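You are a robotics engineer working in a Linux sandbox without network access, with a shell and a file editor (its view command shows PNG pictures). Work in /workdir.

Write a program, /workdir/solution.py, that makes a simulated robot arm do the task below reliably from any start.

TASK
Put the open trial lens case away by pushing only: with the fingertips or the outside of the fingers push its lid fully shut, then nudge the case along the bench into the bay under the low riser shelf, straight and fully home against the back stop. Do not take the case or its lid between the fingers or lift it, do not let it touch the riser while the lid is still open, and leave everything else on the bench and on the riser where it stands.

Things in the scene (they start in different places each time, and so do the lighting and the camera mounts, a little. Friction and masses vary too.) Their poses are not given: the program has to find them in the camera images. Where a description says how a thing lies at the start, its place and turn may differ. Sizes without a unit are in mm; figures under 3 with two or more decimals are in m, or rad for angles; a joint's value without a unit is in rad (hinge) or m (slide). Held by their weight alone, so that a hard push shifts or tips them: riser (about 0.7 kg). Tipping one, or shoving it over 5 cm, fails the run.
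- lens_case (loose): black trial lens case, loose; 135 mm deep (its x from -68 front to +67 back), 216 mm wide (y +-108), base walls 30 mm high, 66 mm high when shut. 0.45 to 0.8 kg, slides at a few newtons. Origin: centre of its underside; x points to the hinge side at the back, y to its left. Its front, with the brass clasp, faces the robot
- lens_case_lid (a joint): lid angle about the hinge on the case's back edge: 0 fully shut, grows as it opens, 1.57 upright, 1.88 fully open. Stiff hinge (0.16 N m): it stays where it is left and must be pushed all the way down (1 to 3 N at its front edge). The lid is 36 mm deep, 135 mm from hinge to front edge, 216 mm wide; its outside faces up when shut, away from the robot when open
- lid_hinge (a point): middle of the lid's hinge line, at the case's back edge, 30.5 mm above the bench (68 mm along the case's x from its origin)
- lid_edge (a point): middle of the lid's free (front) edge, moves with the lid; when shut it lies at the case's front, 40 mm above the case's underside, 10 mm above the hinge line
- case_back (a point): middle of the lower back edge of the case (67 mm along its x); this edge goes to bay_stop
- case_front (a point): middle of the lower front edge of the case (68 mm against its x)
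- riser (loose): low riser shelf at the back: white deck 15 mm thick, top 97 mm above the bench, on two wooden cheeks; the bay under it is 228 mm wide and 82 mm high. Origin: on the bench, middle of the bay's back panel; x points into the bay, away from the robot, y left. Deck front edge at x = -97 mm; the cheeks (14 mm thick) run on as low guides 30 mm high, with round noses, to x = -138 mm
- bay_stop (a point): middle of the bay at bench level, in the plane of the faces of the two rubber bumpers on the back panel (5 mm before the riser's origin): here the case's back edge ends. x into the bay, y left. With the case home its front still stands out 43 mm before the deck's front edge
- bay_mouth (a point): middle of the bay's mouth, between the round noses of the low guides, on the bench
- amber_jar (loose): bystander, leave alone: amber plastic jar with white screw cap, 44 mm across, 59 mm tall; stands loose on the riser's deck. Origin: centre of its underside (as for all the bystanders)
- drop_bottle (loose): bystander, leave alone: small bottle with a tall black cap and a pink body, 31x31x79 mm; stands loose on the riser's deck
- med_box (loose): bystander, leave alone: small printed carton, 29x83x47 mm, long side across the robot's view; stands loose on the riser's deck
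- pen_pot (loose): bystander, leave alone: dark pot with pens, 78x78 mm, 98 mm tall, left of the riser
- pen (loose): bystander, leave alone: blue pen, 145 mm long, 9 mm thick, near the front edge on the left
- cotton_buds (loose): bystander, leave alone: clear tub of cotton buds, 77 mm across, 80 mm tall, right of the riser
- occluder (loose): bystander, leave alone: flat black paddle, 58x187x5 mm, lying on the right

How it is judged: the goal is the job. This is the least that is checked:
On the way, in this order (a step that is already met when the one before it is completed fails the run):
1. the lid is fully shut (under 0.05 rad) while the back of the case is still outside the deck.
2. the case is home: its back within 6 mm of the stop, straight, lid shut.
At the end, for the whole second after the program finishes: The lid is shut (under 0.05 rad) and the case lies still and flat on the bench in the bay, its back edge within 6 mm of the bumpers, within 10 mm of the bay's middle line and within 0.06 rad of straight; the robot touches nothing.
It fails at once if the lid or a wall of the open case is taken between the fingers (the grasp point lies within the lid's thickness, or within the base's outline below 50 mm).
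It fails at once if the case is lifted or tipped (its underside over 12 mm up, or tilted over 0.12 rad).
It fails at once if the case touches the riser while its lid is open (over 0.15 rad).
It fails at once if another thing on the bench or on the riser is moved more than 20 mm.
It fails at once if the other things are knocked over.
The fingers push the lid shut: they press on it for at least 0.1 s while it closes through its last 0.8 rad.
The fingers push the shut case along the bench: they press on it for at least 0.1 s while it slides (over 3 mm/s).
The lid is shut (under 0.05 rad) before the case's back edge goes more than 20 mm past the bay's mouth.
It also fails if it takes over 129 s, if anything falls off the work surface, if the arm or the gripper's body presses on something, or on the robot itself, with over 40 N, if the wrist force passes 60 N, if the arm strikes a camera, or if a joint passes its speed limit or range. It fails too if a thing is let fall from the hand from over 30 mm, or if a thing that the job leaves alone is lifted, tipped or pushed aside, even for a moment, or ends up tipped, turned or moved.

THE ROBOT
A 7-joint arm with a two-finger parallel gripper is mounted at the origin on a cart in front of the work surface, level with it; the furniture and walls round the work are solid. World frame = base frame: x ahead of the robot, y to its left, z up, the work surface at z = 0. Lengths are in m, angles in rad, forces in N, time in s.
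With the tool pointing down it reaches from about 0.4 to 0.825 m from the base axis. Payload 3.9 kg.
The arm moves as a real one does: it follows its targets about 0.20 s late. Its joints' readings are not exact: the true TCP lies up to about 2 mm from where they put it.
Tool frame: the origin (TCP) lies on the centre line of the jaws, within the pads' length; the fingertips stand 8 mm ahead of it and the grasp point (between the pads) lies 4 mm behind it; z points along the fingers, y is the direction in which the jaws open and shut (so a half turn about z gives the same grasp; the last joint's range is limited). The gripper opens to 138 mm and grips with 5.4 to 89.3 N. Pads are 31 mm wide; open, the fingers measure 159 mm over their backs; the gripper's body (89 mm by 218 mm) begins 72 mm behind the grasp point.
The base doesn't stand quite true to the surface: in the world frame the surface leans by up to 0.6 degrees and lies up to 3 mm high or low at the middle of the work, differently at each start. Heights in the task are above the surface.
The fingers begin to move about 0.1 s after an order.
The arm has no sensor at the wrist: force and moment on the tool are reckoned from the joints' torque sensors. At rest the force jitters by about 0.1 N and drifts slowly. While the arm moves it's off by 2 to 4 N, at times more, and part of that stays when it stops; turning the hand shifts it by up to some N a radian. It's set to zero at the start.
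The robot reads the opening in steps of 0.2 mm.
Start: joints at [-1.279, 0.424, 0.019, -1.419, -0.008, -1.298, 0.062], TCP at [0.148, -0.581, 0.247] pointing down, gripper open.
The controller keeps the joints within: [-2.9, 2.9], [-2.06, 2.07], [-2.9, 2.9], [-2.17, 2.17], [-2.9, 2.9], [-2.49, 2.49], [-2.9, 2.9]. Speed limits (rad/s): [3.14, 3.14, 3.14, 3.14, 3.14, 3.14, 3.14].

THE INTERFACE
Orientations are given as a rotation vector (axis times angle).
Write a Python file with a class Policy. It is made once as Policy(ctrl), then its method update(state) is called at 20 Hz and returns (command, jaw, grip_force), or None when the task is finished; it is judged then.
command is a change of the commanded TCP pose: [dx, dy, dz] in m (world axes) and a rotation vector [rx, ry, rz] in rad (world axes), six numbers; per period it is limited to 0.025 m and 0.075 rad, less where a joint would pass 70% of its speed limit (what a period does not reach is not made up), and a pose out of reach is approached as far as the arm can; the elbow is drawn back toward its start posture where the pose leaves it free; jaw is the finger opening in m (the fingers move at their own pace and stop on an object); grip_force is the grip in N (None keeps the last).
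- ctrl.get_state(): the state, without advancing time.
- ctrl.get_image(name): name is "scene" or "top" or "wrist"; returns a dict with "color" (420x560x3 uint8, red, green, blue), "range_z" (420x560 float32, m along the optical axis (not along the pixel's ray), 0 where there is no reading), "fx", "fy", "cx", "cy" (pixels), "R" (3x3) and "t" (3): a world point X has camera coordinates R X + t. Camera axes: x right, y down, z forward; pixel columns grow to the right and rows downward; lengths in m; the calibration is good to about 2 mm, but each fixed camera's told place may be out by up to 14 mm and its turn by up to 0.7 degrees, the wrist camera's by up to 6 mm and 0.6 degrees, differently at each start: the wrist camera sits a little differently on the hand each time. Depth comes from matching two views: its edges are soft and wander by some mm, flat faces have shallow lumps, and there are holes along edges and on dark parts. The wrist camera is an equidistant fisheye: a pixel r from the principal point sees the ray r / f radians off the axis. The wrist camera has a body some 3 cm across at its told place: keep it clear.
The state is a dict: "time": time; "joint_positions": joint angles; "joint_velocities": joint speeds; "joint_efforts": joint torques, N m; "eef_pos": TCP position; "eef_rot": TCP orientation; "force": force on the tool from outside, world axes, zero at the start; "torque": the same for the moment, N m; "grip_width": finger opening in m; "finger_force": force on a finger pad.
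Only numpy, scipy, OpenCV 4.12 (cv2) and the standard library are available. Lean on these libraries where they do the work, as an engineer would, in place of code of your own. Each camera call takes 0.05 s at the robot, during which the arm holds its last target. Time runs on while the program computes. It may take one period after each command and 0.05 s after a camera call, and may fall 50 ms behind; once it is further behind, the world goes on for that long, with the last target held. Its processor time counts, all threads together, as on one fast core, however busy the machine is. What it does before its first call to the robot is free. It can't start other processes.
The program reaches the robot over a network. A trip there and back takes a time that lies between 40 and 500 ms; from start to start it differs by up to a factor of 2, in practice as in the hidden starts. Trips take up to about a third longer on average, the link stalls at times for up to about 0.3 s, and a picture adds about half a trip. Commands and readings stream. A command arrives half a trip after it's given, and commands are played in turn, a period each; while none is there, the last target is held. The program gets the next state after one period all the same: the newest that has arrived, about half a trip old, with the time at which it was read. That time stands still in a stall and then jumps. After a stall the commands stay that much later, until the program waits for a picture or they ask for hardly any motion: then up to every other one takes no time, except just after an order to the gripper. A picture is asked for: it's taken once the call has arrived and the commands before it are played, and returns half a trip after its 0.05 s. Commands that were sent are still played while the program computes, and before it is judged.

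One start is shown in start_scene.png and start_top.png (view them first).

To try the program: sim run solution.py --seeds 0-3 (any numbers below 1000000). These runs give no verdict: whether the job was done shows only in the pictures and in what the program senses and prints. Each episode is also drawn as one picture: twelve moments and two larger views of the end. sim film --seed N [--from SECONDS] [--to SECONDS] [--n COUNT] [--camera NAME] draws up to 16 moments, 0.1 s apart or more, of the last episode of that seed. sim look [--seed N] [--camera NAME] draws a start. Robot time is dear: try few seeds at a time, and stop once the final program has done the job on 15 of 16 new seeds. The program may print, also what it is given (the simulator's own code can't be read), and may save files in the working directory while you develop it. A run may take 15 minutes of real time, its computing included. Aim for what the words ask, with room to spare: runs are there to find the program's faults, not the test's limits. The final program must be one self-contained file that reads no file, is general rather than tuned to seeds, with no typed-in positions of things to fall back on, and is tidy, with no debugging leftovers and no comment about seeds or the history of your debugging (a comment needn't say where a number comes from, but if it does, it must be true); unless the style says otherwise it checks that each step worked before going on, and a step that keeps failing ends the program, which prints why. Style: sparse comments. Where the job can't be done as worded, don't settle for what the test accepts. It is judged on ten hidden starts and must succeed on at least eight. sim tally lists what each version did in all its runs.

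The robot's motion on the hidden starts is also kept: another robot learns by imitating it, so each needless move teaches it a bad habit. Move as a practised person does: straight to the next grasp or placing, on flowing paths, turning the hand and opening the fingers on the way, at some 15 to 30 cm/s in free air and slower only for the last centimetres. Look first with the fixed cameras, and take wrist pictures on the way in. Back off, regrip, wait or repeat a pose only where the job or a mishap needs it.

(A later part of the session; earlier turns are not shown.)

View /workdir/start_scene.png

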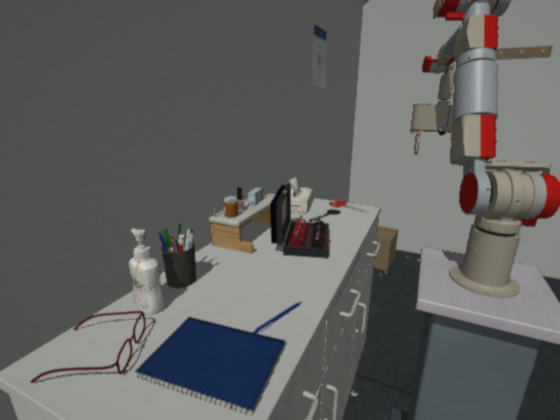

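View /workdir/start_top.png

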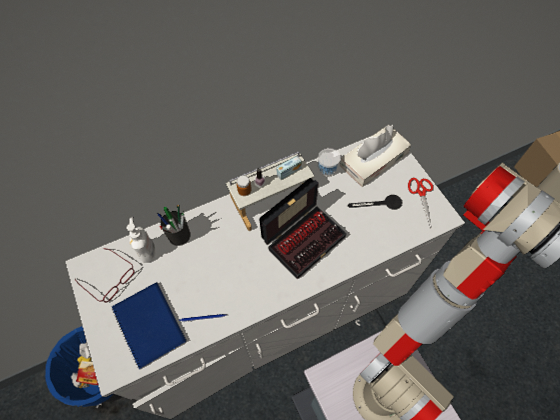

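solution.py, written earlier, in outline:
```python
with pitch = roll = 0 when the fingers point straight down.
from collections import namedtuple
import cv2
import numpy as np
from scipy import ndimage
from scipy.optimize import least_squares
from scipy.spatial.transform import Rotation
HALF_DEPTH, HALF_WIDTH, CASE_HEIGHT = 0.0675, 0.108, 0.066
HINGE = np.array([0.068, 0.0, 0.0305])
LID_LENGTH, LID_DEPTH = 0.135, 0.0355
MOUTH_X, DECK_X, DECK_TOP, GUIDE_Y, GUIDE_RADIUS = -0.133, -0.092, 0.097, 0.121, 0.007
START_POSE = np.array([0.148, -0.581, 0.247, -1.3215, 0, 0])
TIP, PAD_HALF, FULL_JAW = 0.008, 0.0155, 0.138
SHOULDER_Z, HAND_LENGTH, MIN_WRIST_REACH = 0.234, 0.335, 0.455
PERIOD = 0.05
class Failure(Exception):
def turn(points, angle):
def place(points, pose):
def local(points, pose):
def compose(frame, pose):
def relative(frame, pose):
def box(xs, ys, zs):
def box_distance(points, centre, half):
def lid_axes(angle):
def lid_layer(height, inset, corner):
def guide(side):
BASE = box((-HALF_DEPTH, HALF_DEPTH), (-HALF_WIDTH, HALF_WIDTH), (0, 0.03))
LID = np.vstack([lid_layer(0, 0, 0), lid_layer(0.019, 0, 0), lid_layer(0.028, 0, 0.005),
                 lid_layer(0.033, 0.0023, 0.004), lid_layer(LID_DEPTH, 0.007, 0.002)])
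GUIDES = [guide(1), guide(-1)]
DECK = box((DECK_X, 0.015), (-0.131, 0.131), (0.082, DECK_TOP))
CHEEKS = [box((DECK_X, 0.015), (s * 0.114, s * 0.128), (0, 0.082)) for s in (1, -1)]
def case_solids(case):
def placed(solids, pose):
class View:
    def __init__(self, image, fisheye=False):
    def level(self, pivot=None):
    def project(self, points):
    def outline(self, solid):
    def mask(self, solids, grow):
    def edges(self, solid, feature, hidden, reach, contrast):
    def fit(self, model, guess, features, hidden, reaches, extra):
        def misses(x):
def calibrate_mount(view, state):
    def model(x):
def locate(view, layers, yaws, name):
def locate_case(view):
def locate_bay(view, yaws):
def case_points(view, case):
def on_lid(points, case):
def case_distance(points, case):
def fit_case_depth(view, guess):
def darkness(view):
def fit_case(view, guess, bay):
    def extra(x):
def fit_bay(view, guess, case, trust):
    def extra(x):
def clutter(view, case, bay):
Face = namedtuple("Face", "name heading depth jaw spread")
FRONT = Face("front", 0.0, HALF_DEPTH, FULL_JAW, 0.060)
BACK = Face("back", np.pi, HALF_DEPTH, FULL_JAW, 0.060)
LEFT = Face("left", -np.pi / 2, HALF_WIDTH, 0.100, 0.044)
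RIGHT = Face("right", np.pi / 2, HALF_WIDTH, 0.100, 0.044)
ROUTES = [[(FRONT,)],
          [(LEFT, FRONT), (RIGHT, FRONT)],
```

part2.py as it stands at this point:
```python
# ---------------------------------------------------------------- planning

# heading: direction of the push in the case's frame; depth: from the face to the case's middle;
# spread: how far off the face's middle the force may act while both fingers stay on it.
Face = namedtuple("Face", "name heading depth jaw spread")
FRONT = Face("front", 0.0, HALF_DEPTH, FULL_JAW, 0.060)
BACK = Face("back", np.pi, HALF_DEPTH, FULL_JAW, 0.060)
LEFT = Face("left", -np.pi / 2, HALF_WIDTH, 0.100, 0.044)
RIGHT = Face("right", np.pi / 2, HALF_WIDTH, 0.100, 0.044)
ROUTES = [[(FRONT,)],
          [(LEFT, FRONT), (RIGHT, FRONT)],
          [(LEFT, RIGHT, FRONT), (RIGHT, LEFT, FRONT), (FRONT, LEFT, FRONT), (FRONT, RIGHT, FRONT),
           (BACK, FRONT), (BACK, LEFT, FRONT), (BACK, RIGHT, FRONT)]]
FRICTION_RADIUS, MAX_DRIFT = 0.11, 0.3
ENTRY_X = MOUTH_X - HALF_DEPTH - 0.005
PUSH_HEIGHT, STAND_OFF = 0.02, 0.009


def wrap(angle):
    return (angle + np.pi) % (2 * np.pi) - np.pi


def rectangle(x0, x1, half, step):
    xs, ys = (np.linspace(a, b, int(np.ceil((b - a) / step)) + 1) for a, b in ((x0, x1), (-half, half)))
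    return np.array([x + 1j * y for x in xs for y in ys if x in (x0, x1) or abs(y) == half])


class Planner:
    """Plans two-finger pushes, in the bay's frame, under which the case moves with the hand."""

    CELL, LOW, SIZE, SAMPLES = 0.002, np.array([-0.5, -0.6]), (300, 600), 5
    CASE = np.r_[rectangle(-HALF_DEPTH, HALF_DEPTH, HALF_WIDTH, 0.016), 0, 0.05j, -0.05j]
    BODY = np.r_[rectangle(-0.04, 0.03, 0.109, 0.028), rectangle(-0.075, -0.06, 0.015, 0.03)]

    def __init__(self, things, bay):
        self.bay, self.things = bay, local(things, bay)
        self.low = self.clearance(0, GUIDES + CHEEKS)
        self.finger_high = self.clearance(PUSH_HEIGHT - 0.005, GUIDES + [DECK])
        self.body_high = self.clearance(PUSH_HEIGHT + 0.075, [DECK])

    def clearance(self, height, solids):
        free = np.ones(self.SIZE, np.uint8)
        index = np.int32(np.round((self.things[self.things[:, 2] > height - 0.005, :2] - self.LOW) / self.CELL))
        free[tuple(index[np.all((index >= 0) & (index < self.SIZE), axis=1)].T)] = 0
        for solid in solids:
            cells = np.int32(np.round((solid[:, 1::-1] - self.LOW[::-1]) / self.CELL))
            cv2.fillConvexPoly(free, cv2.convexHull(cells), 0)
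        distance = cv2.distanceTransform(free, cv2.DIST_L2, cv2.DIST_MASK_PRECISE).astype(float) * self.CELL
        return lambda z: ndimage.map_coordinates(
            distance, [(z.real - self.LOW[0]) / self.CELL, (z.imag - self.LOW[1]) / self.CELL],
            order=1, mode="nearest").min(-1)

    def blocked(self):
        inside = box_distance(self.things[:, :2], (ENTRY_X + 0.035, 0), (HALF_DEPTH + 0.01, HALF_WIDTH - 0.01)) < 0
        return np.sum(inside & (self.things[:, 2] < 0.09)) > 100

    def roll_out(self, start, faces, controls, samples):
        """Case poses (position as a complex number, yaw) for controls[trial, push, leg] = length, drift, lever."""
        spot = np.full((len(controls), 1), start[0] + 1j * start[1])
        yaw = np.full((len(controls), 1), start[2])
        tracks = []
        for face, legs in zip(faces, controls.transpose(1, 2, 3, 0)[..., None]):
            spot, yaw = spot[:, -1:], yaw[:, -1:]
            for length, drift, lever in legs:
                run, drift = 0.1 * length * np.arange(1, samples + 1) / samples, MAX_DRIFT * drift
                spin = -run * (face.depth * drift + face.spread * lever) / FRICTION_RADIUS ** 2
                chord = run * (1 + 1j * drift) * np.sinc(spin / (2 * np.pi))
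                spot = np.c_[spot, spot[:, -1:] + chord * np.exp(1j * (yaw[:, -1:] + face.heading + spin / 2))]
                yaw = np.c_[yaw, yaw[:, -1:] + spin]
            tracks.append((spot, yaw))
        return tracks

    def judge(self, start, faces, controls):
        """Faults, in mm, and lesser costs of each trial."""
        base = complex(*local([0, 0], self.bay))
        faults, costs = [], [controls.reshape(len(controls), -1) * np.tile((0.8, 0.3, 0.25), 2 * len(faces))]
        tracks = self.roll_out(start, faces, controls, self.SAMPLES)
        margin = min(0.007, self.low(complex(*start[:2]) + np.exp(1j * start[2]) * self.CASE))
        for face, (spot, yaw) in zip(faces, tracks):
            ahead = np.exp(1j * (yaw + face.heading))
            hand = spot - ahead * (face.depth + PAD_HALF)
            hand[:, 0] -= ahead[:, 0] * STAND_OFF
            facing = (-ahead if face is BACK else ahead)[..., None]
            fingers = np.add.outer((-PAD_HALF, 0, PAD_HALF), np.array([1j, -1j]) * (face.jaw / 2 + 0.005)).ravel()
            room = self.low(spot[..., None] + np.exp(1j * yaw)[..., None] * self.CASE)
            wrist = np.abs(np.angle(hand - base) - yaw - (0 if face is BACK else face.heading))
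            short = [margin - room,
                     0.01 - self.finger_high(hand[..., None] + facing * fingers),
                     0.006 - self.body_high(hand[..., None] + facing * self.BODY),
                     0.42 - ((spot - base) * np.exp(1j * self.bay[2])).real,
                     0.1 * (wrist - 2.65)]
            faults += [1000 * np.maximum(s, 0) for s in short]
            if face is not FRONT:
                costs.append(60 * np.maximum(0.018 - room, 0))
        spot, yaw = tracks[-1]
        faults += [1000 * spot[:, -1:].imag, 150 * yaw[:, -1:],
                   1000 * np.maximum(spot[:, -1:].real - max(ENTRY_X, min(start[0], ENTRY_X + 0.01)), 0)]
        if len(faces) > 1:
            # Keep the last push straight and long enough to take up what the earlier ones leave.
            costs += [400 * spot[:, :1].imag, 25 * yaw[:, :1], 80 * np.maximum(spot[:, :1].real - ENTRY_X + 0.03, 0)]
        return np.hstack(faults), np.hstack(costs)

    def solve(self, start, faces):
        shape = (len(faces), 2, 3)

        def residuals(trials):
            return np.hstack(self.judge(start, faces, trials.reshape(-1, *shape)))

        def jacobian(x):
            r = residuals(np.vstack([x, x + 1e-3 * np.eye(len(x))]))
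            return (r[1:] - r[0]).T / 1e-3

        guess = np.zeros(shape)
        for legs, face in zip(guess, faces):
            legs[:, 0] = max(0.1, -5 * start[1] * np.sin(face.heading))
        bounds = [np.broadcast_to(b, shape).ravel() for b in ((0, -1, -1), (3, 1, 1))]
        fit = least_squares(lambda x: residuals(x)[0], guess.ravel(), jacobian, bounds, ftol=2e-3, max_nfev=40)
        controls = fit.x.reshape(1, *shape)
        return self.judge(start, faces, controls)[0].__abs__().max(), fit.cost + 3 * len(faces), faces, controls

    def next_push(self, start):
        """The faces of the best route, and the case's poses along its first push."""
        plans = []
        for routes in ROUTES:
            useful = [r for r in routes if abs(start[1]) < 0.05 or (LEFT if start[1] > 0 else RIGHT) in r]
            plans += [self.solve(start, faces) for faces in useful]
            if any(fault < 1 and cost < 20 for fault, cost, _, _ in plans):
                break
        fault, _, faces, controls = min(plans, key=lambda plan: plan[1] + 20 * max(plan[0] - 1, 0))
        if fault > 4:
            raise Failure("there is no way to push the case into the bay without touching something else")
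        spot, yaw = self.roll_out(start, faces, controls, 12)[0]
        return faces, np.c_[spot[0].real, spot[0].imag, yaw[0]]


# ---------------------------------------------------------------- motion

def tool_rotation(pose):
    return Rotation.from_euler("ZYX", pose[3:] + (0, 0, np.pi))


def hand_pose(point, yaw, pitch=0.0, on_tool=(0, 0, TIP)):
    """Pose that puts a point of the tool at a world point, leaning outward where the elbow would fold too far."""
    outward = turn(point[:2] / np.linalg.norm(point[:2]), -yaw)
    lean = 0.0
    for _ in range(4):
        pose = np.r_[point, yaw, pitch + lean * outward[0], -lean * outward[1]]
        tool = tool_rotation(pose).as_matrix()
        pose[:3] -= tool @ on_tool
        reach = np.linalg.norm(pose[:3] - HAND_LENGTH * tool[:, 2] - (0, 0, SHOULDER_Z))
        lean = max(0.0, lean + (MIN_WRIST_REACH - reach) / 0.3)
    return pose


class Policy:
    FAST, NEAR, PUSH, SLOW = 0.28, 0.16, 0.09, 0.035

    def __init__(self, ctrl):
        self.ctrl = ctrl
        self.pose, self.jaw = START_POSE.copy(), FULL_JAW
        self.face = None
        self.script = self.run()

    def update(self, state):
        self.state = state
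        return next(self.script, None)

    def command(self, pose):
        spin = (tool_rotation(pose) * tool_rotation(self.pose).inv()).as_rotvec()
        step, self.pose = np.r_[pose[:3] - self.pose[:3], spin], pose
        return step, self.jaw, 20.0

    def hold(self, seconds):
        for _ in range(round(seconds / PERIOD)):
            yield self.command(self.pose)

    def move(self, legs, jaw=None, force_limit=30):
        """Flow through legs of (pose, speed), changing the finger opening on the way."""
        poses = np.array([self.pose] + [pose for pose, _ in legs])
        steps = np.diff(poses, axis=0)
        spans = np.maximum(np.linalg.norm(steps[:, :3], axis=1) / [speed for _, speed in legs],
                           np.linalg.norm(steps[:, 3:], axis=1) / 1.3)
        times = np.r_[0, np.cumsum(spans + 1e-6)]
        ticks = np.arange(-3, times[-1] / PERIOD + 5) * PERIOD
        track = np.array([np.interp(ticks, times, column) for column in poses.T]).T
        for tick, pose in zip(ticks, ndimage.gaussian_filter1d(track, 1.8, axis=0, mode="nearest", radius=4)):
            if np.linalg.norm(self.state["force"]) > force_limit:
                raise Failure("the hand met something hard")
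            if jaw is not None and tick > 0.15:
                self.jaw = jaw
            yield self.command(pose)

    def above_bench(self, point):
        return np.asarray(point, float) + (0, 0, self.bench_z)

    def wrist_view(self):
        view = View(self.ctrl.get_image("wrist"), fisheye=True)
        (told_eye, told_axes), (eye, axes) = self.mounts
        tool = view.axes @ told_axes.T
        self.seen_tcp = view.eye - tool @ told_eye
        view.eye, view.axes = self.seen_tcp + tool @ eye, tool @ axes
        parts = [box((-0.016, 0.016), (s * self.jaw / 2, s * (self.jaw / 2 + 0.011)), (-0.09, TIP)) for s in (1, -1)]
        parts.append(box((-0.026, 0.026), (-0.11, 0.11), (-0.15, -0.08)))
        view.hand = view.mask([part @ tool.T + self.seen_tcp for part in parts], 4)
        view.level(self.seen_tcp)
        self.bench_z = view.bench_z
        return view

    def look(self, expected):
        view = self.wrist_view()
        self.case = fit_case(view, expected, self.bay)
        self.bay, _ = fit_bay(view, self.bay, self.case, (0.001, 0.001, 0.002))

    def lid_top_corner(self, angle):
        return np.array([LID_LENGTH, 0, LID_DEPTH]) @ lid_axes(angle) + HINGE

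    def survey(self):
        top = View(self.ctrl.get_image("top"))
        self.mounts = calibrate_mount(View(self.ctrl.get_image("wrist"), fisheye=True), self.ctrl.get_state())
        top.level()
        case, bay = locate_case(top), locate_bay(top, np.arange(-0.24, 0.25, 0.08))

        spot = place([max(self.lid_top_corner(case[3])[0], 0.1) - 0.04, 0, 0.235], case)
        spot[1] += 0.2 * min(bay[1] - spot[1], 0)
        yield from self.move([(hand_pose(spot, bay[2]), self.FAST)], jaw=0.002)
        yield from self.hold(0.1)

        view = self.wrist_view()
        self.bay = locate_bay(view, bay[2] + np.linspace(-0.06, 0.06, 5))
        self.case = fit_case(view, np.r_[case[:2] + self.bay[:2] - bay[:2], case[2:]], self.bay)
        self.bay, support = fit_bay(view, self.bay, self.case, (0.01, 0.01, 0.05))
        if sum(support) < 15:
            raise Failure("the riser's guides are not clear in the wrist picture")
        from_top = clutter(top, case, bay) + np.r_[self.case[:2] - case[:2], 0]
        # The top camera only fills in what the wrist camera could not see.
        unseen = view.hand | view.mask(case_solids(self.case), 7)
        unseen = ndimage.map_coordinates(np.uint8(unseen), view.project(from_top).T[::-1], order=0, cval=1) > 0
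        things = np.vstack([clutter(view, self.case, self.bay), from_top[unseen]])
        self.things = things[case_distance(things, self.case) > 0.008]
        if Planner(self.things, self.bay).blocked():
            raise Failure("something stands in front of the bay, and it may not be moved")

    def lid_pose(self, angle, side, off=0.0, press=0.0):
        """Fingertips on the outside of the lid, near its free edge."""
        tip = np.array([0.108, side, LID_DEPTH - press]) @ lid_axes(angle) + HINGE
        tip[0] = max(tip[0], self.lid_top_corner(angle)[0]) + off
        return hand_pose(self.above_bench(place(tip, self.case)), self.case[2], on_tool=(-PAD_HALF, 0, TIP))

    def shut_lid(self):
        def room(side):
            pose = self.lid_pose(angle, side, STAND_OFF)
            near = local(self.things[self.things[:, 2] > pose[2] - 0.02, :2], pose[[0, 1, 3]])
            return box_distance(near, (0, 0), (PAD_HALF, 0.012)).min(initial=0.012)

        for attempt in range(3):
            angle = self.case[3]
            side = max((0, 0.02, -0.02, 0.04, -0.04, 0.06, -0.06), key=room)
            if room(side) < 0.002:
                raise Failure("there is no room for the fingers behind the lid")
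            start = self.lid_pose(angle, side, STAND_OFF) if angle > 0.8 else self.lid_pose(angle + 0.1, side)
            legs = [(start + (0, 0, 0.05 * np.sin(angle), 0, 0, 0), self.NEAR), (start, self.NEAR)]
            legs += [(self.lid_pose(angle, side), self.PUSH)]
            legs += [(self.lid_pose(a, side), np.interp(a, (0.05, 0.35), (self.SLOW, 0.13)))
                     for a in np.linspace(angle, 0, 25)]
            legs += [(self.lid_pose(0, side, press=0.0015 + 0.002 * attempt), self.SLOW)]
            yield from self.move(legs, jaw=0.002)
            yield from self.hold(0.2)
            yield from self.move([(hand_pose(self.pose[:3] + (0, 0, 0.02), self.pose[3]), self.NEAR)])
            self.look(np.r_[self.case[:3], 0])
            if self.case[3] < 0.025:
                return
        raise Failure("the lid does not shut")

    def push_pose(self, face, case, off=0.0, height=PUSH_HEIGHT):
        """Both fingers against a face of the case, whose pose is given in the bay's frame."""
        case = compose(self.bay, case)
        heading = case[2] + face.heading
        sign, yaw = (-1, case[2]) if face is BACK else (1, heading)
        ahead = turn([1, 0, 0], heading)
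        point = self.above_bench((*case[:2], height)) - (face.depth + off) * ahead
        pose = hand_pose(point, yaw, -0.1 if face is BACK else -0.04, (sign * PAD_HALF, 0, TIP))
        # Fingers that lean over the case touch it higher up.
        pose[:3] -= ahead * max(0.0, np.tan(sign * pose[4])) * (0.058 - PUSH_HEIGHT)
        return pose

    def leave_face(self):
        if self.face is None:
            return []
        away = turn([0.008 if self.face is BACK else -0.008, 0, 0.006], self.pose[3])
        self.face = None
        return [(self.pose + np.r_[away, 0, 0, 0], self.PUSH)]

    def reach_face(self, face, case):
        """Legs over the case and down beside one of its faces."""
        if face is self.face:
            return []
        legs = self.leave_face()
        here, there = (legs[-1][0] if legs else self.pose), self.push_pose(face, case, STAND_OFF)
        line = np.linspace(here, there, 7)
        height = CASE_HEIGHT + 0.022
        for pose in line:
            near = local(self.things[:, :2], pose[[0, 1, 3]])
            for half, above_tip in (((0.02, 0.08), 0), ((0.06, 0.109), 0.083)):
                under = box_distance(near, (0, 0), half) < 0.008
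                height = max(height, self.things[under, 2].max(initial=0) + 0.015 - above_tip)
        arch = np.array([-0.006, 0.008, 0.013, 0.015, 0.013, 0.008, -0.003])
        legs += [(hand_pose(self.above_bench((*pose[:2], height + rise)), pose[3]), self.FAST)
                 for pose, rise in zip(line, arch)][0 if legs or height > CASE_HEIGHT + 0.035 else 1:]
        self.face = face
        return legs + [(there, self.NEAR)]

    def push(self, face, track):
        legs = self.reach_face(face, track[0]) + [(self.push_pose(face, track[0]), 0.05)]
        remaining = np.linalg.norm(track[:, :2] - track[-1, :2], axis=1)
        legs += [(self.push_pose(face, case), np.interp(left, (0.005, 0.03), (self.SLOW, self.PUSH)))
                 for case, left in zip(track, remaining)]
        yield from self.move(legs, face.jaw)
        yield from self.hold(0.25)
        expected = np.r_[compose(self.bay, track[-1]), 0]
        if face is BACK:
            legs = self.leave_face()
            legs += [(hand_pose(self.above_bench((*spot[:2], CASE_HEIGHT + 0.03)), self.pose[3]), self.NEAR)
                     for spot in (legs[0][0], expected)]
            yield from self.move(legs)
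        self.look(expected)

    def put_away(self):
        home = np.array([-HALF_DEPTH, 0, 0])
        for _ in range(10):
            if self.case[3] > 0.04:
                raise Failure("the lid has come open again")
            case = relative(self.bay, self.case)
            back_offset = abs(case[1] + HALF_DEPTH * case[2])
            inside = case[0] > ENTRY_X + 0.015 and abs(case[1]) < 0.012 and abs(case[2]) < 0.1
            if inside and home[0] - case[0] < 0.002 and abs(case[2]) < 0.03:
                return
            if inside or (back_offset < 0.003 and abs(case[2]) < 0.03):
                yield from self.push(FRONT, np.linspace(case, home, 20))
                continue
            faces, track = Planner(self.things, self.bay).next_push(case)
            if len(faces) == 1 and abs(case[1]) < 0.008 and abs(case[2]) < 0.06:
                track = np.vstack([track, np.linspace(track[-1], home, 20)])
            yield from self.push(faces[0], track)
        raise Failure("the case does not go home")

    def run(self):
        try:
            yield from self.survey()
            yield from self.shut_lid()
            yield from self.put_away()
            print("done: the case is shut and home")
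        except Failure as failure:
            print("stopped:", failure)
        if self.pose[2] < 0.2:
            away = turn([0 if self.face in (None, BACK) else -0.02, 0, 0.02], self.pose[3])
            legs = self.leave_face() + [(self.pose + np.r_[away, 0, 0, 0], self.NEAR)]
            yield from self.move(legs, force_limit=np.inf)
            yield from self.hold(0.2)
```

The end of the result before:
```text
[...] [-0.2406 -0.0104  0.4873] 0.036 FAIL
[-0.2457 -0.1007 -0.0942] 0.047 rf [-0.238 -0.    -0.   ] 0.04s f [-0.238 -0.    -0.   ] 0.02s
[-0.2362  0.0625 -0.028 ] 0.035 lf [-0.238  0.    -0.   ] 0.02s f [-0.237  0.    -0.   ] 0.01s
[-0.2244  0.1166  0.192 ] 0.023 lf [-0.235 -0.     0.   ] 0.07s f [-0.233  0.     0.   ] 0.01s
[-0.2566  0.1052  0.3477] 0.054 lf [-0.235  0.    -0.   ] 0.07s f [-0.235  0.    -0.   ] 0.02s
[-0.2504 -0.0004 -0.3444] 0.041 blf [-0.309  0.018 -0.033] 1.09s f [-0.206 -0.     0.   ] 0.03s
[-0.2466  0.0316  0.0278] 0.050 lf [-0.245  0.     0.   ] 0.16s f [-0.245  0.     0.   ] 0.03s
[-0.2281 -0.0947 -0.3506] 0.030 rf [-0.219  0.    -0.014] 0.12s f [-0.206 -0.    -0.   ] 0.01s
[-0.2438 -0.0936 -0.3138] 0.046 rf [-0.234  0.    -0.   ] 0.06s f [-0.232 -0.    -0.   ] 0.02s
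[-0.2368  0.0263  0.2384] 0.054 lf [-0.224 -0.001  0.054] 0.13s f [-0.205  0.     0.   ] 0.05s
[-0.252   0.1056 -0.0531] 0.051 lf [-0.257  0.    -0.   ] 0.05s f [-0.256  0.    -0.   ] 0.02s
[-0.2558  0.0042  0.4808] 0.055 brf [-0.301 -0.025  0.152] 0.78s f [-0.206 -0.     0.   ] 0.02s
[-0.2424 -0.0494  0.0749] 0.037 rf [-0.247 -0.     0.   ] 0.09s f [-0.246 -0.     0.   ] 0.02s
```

```bash
cd /workdir; cat > devtail.py <<'E'


import pickle as _pk
np.set_printoptions(precision=4,suppress=True,linewidth=200)
class _Rec:
    def __init__(s,c): s.c=c; s.ev=[]
    def get_image(s,n): r=s.c.get_image(n); s.ev.append(('im',n,r)); return r
    def get_state(s): r=s.c.get_state(); s.ev.append(('st',r)); return r
_np=Planner.next_push
def _npp(s,q):
    r=_np(s,q); print('  plan',[f.name for f in r[0]],'->',r[1][-1]); return r
Planner.next_push=_npp
_P=Policy
class Policy(_P):
    def __init__(s,c): s.rec=_Rec(c); s.log=[]; s.est=[]; super().__init__(s.rec)
    def say(s,w):
        s.est.append((s.case.copy(),s.bay.copy(),s.jaw))
        x=''
        if s.face is not None: x=local(s.seen_tcp[:2],s.case[:3]+(0,0,s.face.heading))+(s.face.depth,0)
        print(w,round(s.state['time'],1),'rel',relative(s.bay,s.case),'lid %.3f'%s.case[3],'bay',s.bay,'z %.4f'%s.bench_z,'trk',((s.seen_tcp-s.pose[:3])*1000).round(1),x)
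    def survey(s):
        yield from super().survey(); s.say('survey')
    def look(s,e): super().look(e); s.say('look')
    def update(s,st):
        try: r=super().update(st)
        except Exception:
            import traceback; print(traceback.format_exc()); r=None
        s.log.append((st,s.pose.copy()))
        if r is None:
            n='data/r_%05d.pkl'%(abs(s.rec.ev[0][2]['t'][0])*1e7%1e5); print(n)
            _pk.dump((s.rec.ev,s.log,s.est),open(n,'wb'))
        return r
E
cat > mk.sh <<'E'
cat part1.py part2.py > solution.py; cat solution.py devtail.py > dev.py
E
sh mk.sh; sim run dev.py --seeds 0
```

```text
seed 0: ran (21.74 s, 1.21 s of it while the program computed)
  peaks (forces smoothed over 0.04 s; joint_speed as a share of its limit): {'wrist_N': 14.2, 'joint_speed': 0.46}
  printed:
    survey 4.6 rel [-0.2554  0.0421  0.1857] lid 1.409 bay [ 0.7217  0.0799 -0.0756] z 0.0033 trk [-5.1 -5.3  0.9] 
    look 9.1 rel [-0.258   0.0414  0.192 ] lid -0.008 bay [ 0.7204  0.0788 -0.0761] z 0.0025 trk [-0.2 -0.2 -8.8] 
      plan ['left', 'front'] -> [-0.2479 -0.      0.0006]
    look 13.0 rel [-0.2516 -0.0023 -0.0049] lid -0.007 bay [ 0.7192  0.0798 -0.0758] z 0.0027 trk [ 0.2 -0.1 -1.4] [-0.0172  0.0045]
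    look 18.9 rel [-0.069   0.0024 -0.0052] lid -0.005 bay [ 0.7216  0.0798 -0.0758] z 0.0017 trk [ 0.2  0.2 -0.6] [-0.0165 -0.0028]
    done: the case is shut and home
    data/r_38431.pkl
seed 0 drawn, picture: /workdir/pics/film_8_0.png
1 run
```

```bash
cd /workdir; cat > rp.py <<'E'
import pickle,sys
from solution import *
np.set_printoptions(precision=4,suppress=True,linewidth=200)
def views(f):
    ev,log,est=pickle.load(open(f,'rb'))
    ims=[e[2] for e in ev if e[0]=='im'];st=[e[1] for e in ev if e[0]=='st'][0]
    class C:
        def get_image(s,n): return s.im
    P=Policy(C());P.mounts=calibrate_mount(View(ims[1],True),st)
    for im,(c,b,j) in zip(ims[2:],est):
        P.ctrl.im=im;P.jaw=j;yield P,P.wrist_view(),c,b
if __name__=='__main__':
  L=[]
  for f in sys.argv[1:]:
    for P,v,c,b in views(f'data/r_{f}.pkl'):
        o=cv2.resize(np.uint8(255*(v.color[...,::-1]/255)**.6),None,fx=1.75,fy=1.75)
        cs=cv2.findContours(np.uint8(v.hand),cv2.RETR_LIST,cv2.CHAIN_APPROX_NONE)[0];cv2.drawContours(o,[np.int32(k*1.75) for k in cs],-1,(255,0,0))
        for so,col in [(x,(0,255,0)) for x in case_solids(c)]+[(x,(0,0,255)) for x in placed(GUIDES+[DECK],b)]:
            for p in v.project(v.outline(so)@so): cv2.circle(o,tuple(np.int32(np.round((p+.5)*1.75-.5)).tolist()),1,col,-1)
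        L.append(o[:600])
  if len(L)%2:L.append(L[0]*0)
  cv2.imwrite('w.png',np.vstack([np.hstack(L[i:i+2]) for i in range(0,len(L),2)]))
E
cat > pl.py <<'E'
import pickle,sys
from solution import *
from scipy.spatial import cKDTree
rows=[]
for f in sys.argv[1:]:
    ev,log,est=pickle.load(open(f'data/r_{f}.pkl','rb'))
    T=np.array([l[0]['time'] for l in log]);P=np.array([l[0]['eef_pos'] for l in log]);F=np.array([l[0]['force'] for l in log]);C=np.array([l[1][:3] for l in log]);Q=np.array([l[0]['joint_positions'] for l in log])
    E=[]
    for i in range(len(P)):
        c=C[max(0,i-22):i+2];D=np.concatenate([np.linspace(a,b,30) for a,b in zip(c,c[1:])]);E.append(P[i]-D[np.linalg.norm(D-P[i],axis=1).argmin()])
    im=np.full((620,1900,3),255,np.uint8);X=T/T[-1]*1880
    for t in range(int(T[-1])+1): x=int(t/T[-1]*1880);cv2.line(im,(x,0),(x,620),(220,)*3);cv2.putText(im,str(t),(x,12),0,.45,(0,0,0))
    for A,y0,k,g in ((local(P,est[-1][1])*1000,130,.3,100),(np.array(E)*1000,340,10,5),(F,530,5,5)):
        for j in (-1,0,1): cv2.line(im,(0,int(y0+j*g*k)),(1900,int(y0+j*g*k)),(180,)*3)
        for j,col in enumerate(((0,0,255),(0,160,0),(255,0,0))): cv2.polylines(im,[np.int32(np.c_[X,y0-A[:,j]*k])],False,col,1,cv2.LINE_AA)
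    rows.append(im);print(f,Q.min(0).round(2),Q.max(0).round(2))
cv2.imwrite('g.png',np.vstack(rows))
E
python3 rp.py 38431; python3 pl.py 38431
```

View /workdir/pics/film_8_0.png

View /workdir/w.png

View /workdir/g.png

```text
38431 [-1.28  0.04 -0.22 -2.12 -0.15 -1.3   0.05] [ 0.77  0.59  0.41 -1.43  0.13 -0.6   2.07]
```

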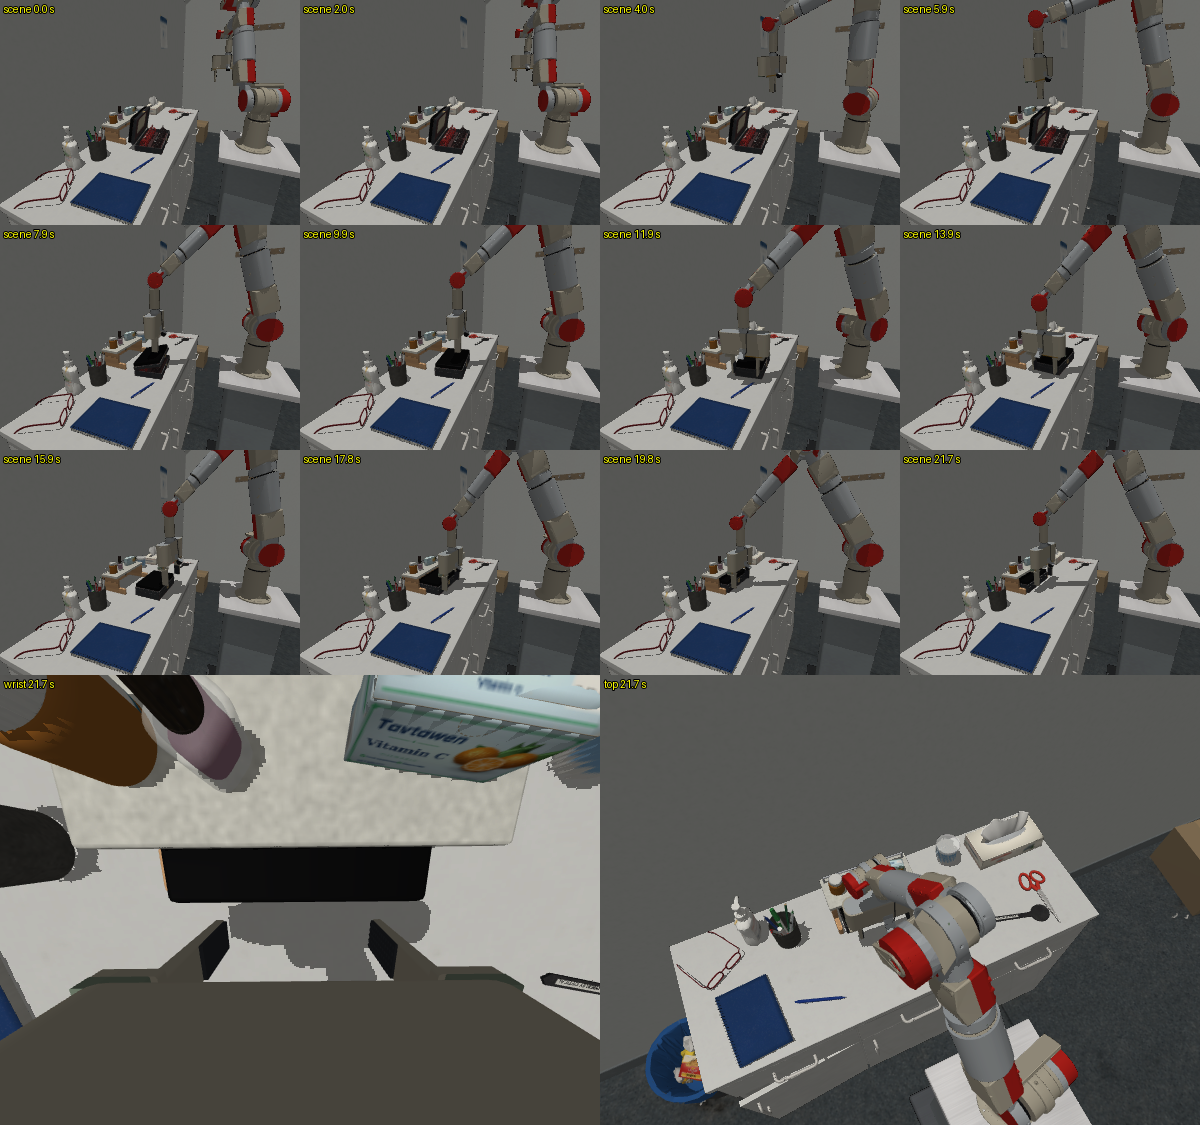

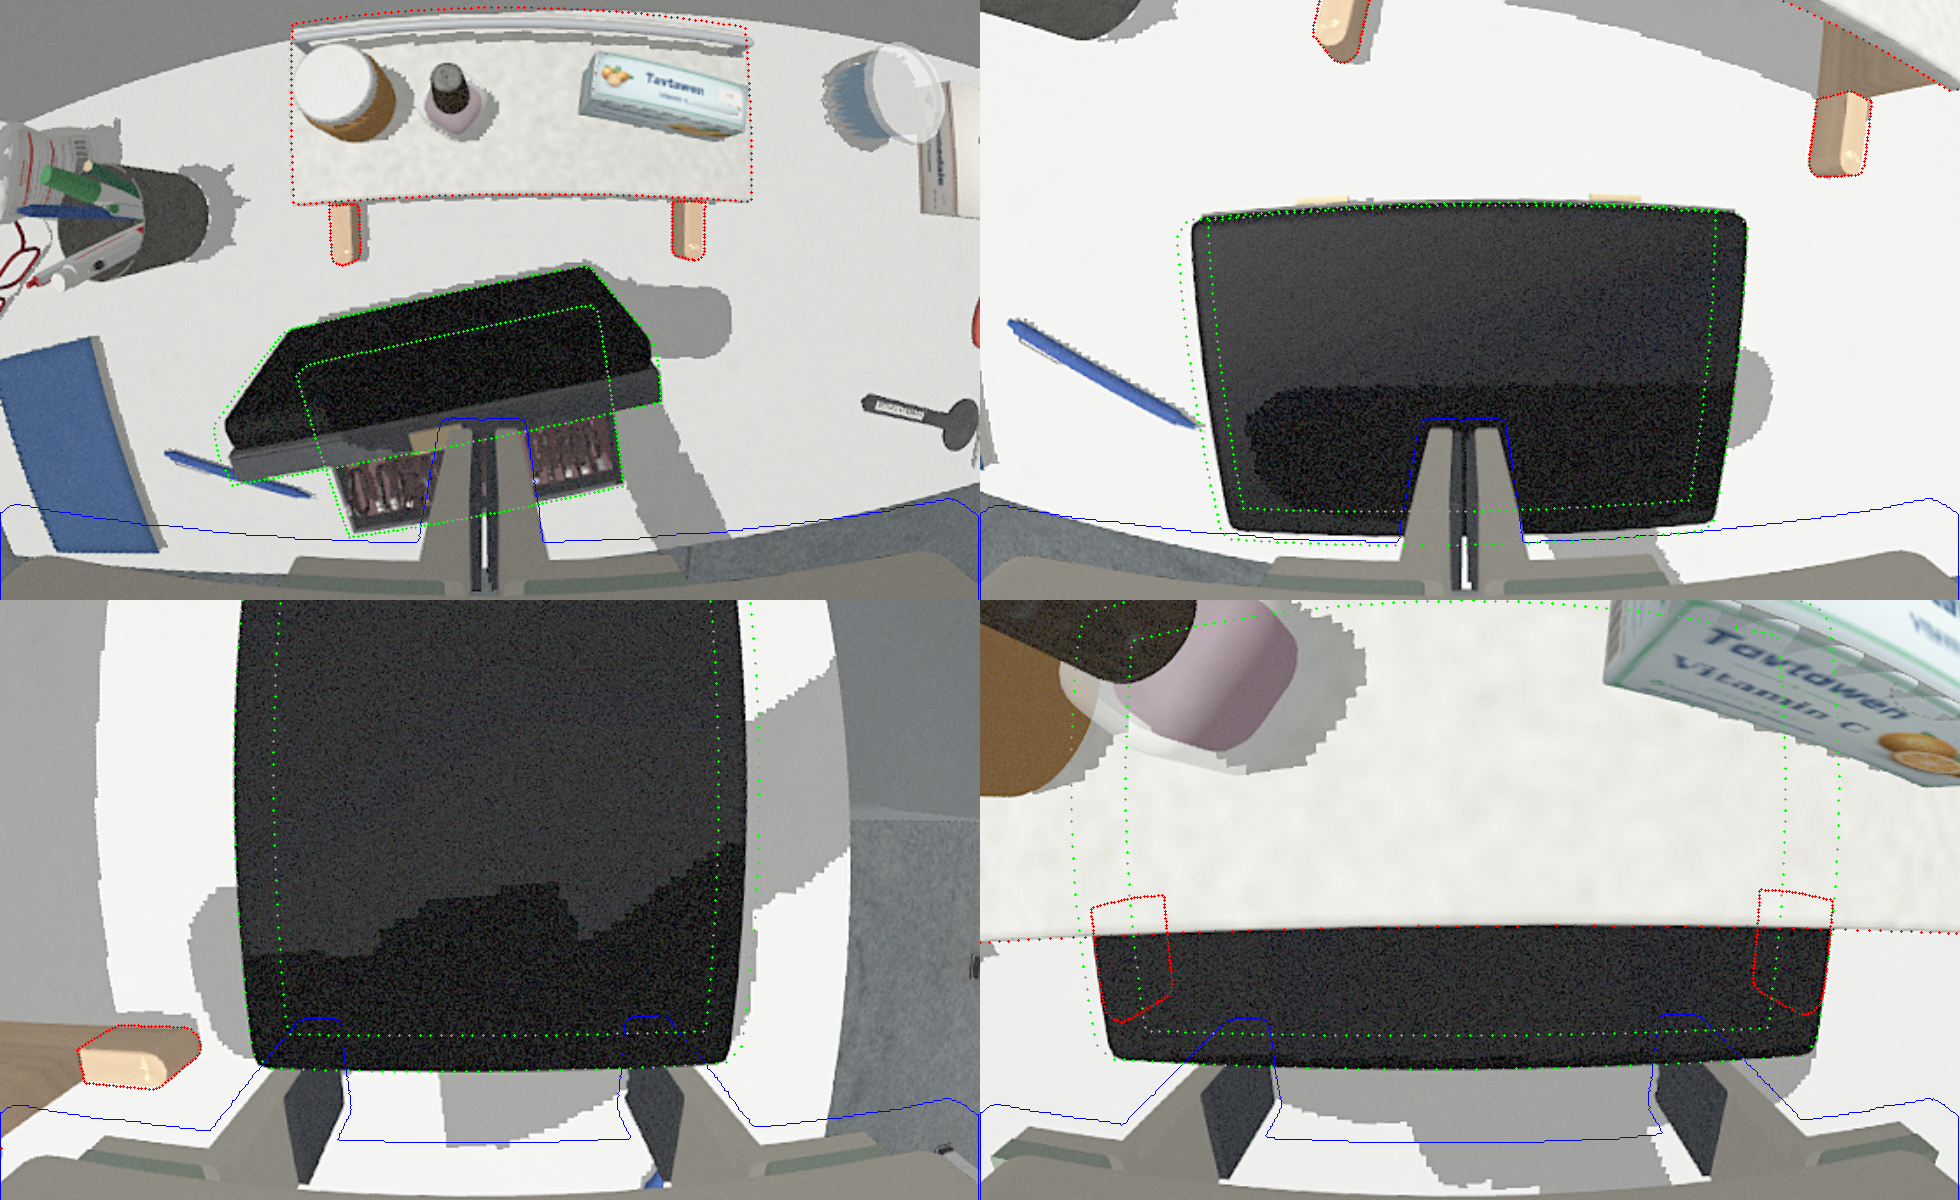

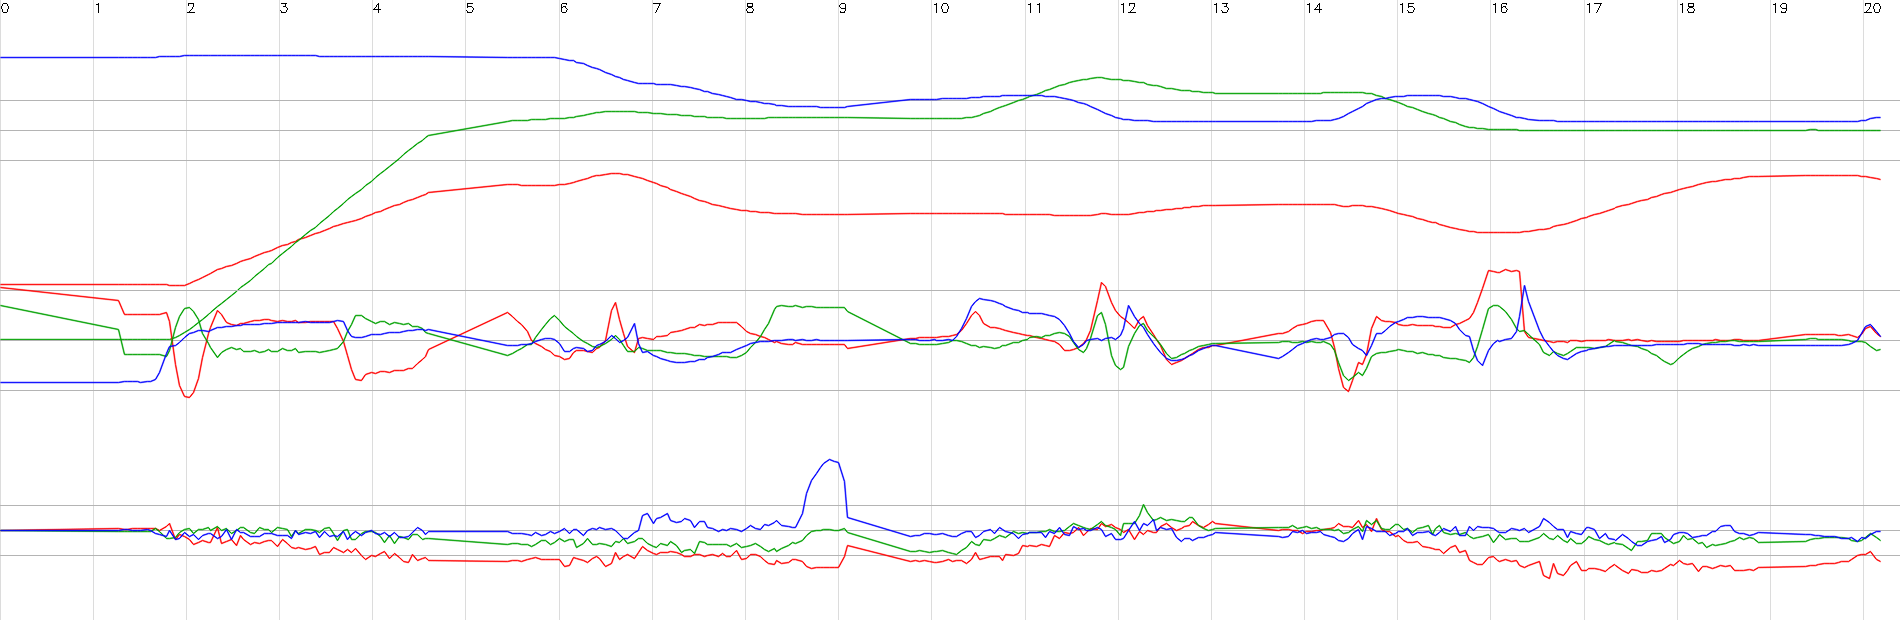

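```bash
cd /workdir; cat > t3.py <<'E'
from rp import *
def lid(i,r,ix):
    L=[lid_layer(0,0,0),lid_layer(.019,0,0)]
    for a in (0,.5,1.0,1.57):
        l=lid_layer(LID_DEPTH-r+r*np.sin(a),i+r*(1-np.cos(a)),.001+.5*r*np.cos(a)); l[:,0]+=ix*np.sign(.0675-l[:,0]); L.append(l)
    return np.vstack(L)
for r in (.004,.007,.010,.013):
  print(r)
  for P,v,c,b in views('data/r_38431.pkl'):
    g=np.r_[c,.002,0]
    m=lambda x:[place(BASE,x),place(lid(x[4],r,x[5])@lid_axes(x[3])+HINGE,x)]
    x,s=v.fit(m,g,[darkness(v)]*2,v.hand|v.mask(placed([DECK],b),8),(14,14,8,6,3),lambda x:(x-g)/(.01,.01,.1,.001,.003,.001))
    print(x,s,local(P.seen_tcp[:2],x))
E
python3 t3.py
python3 - <<'E'
s=open('/workdir/part2.py').read()
s=s.replace("PUSH_HEIGHT, STAND_OFF = 0.02, 0.009","PUSH_HEIGHT, STAND_OFF = 0.021, 0.013")
s=s.replace("-0.1 if face is BACK else -0.04","-0.12 if face in (FRONT, BACK) else -0.04")
s=s.replace("line = np.linspace(here, there, 7)","line = np.linspace(here, self.push_pose(face, case, STAND_OFF + 0.004), 7)")
open('/workdir/part2.py','w').write(s)
E
sh mk.sh; cat dev.py > exp.py; cat >> exp.py <<'E'
_Q=Policy
class Policy(_Q):
    def put_away(s):
        pl=Planner(s.things,s.bay)
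        for face,L,t,k in [(RIGHT,.03,.5,-8),(RIGHT,.03,.7,-12),(RIGHT,.02,-.5,11),(LEFT,.03,0,-5.5),(LEFT,.03,-.35,0),(LEFT,.03,-.8,13),(LEFT,.02,.3,-9),(FRONT,.02,0,-7),(FRONT,.015,-.5,11)]:
            q=relative(s.bay,s.case)
            lev=(-k*FRICTION_RADIUS**2-face.depth*t)/face.spread
            sp,yw=pl.roll_out(q,[face],np.array([[[[L*10,t/MAX_DRIFT,lev]]]]),12)[0]
            tr=np.c_[sp[0].real,sp[0].imag,yw[0]];print(face.name,L,t,k,'lever %.3f'%(lev*face.spread),'exp',tr[-1],pl.low(sp[...,None]+np.exp(1j*yw)[...,None]*pl.CASE).min())
            yield from s.push(face,tr)
E
sim run exp.py --seeds 1
```

```text
0.004
[0.4733 0.1382 0.1073 1.3938 0.0066 0.0055] [34, 122] [ 0.0599 -0.0228]
[ 0.4667  0.137   0.1098 -0.0078  0.0048  0.0014] [0, 122] [-0.0208  0.0036]
[ 0.4702  0.0983 -0.0799 -0.0066  0.0037  0.0002] [0, 97] [0.0027 0.1233]
[ 0.6501  0.0852 -0.0807 -0.005   0.0046 -0.    ] [0, 63] [-0.0813 -0.0004]
0.007
[0.4732 0.1388 0.1072 1.3935 0.0049 0.0043] [33, 122] [ 0.0599 -0.0233]
[ 0.4669  0.137   0.1107 -0.0077  0.0036  0.001 ] [0, 123] [-0.021   0.0037]
[ 0.4703  0.1001 -0.0798 -0.0066  0.0044 -0.0017] [0, 98] [0.0028 0.1215]
[ 0.6506  0.0851 -0.0802 -0.0049  0.0031 -0.    ] [0, 61] [-0.0818 -0.0003]
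0.01
[0.4731 0.1393 0.1075 1.3933 0.0031 0.0029] [35, 123] [ 0.0599 -0.0239]
[ 0.4667  0.1369  0.1104 -0.0077  0.0024  0.0011] [0, 123] [-0.0208  0.0037]
[ 0.4703  0.1003 -0.08   -0.0066  0.0015  0.0001] [0, 100] [0.0028 0.1213]
[ 0.6512  0.0852 -0.0804 -0.0049  0.0014 -0.    ] [0, 61] [-0.0824 -0.0004]
0.013
[0.4731 0.1396 0.1075 1.3931 0.0016 0.0014] [45, 121] [ 0.0599 -0.0242]
[ 0.4662  0.1368  0.1097 -0.0077  0.0012  0.0014] [0, 120] [-0.0202  0.0037]
[ 0.4702  0.0997 -0.0803 -0.0065  0.0019 -0.0014] [0, 98] [0.0028 0.1219]
[ 0.6461  0.0855 -0.0812 -0.0049  0.      0.0003] [0, 20] [-0.0774 -0.0004]
seed 1: ran (10.63 s, 0.63 s of it while the program computed)
  peaks (forces smoothed over 0.04 s; joint_speed as a share of its limit): {'wrist_N': 28.94, 'joint_speed': 0.32}
  printed:
    survey 4.5 rel [-0.2527  0.0088  0.5168] lid 1.229 bay [0.74   0.1178 0.0108] z -0.0029 trk [-5.4 -3.6  0.8] 
    stopped: the hand met something hard
    data/r_97248.pkl
seed 1 drawn, picture: /workdir/pics/film_9_1.png
1 run
```

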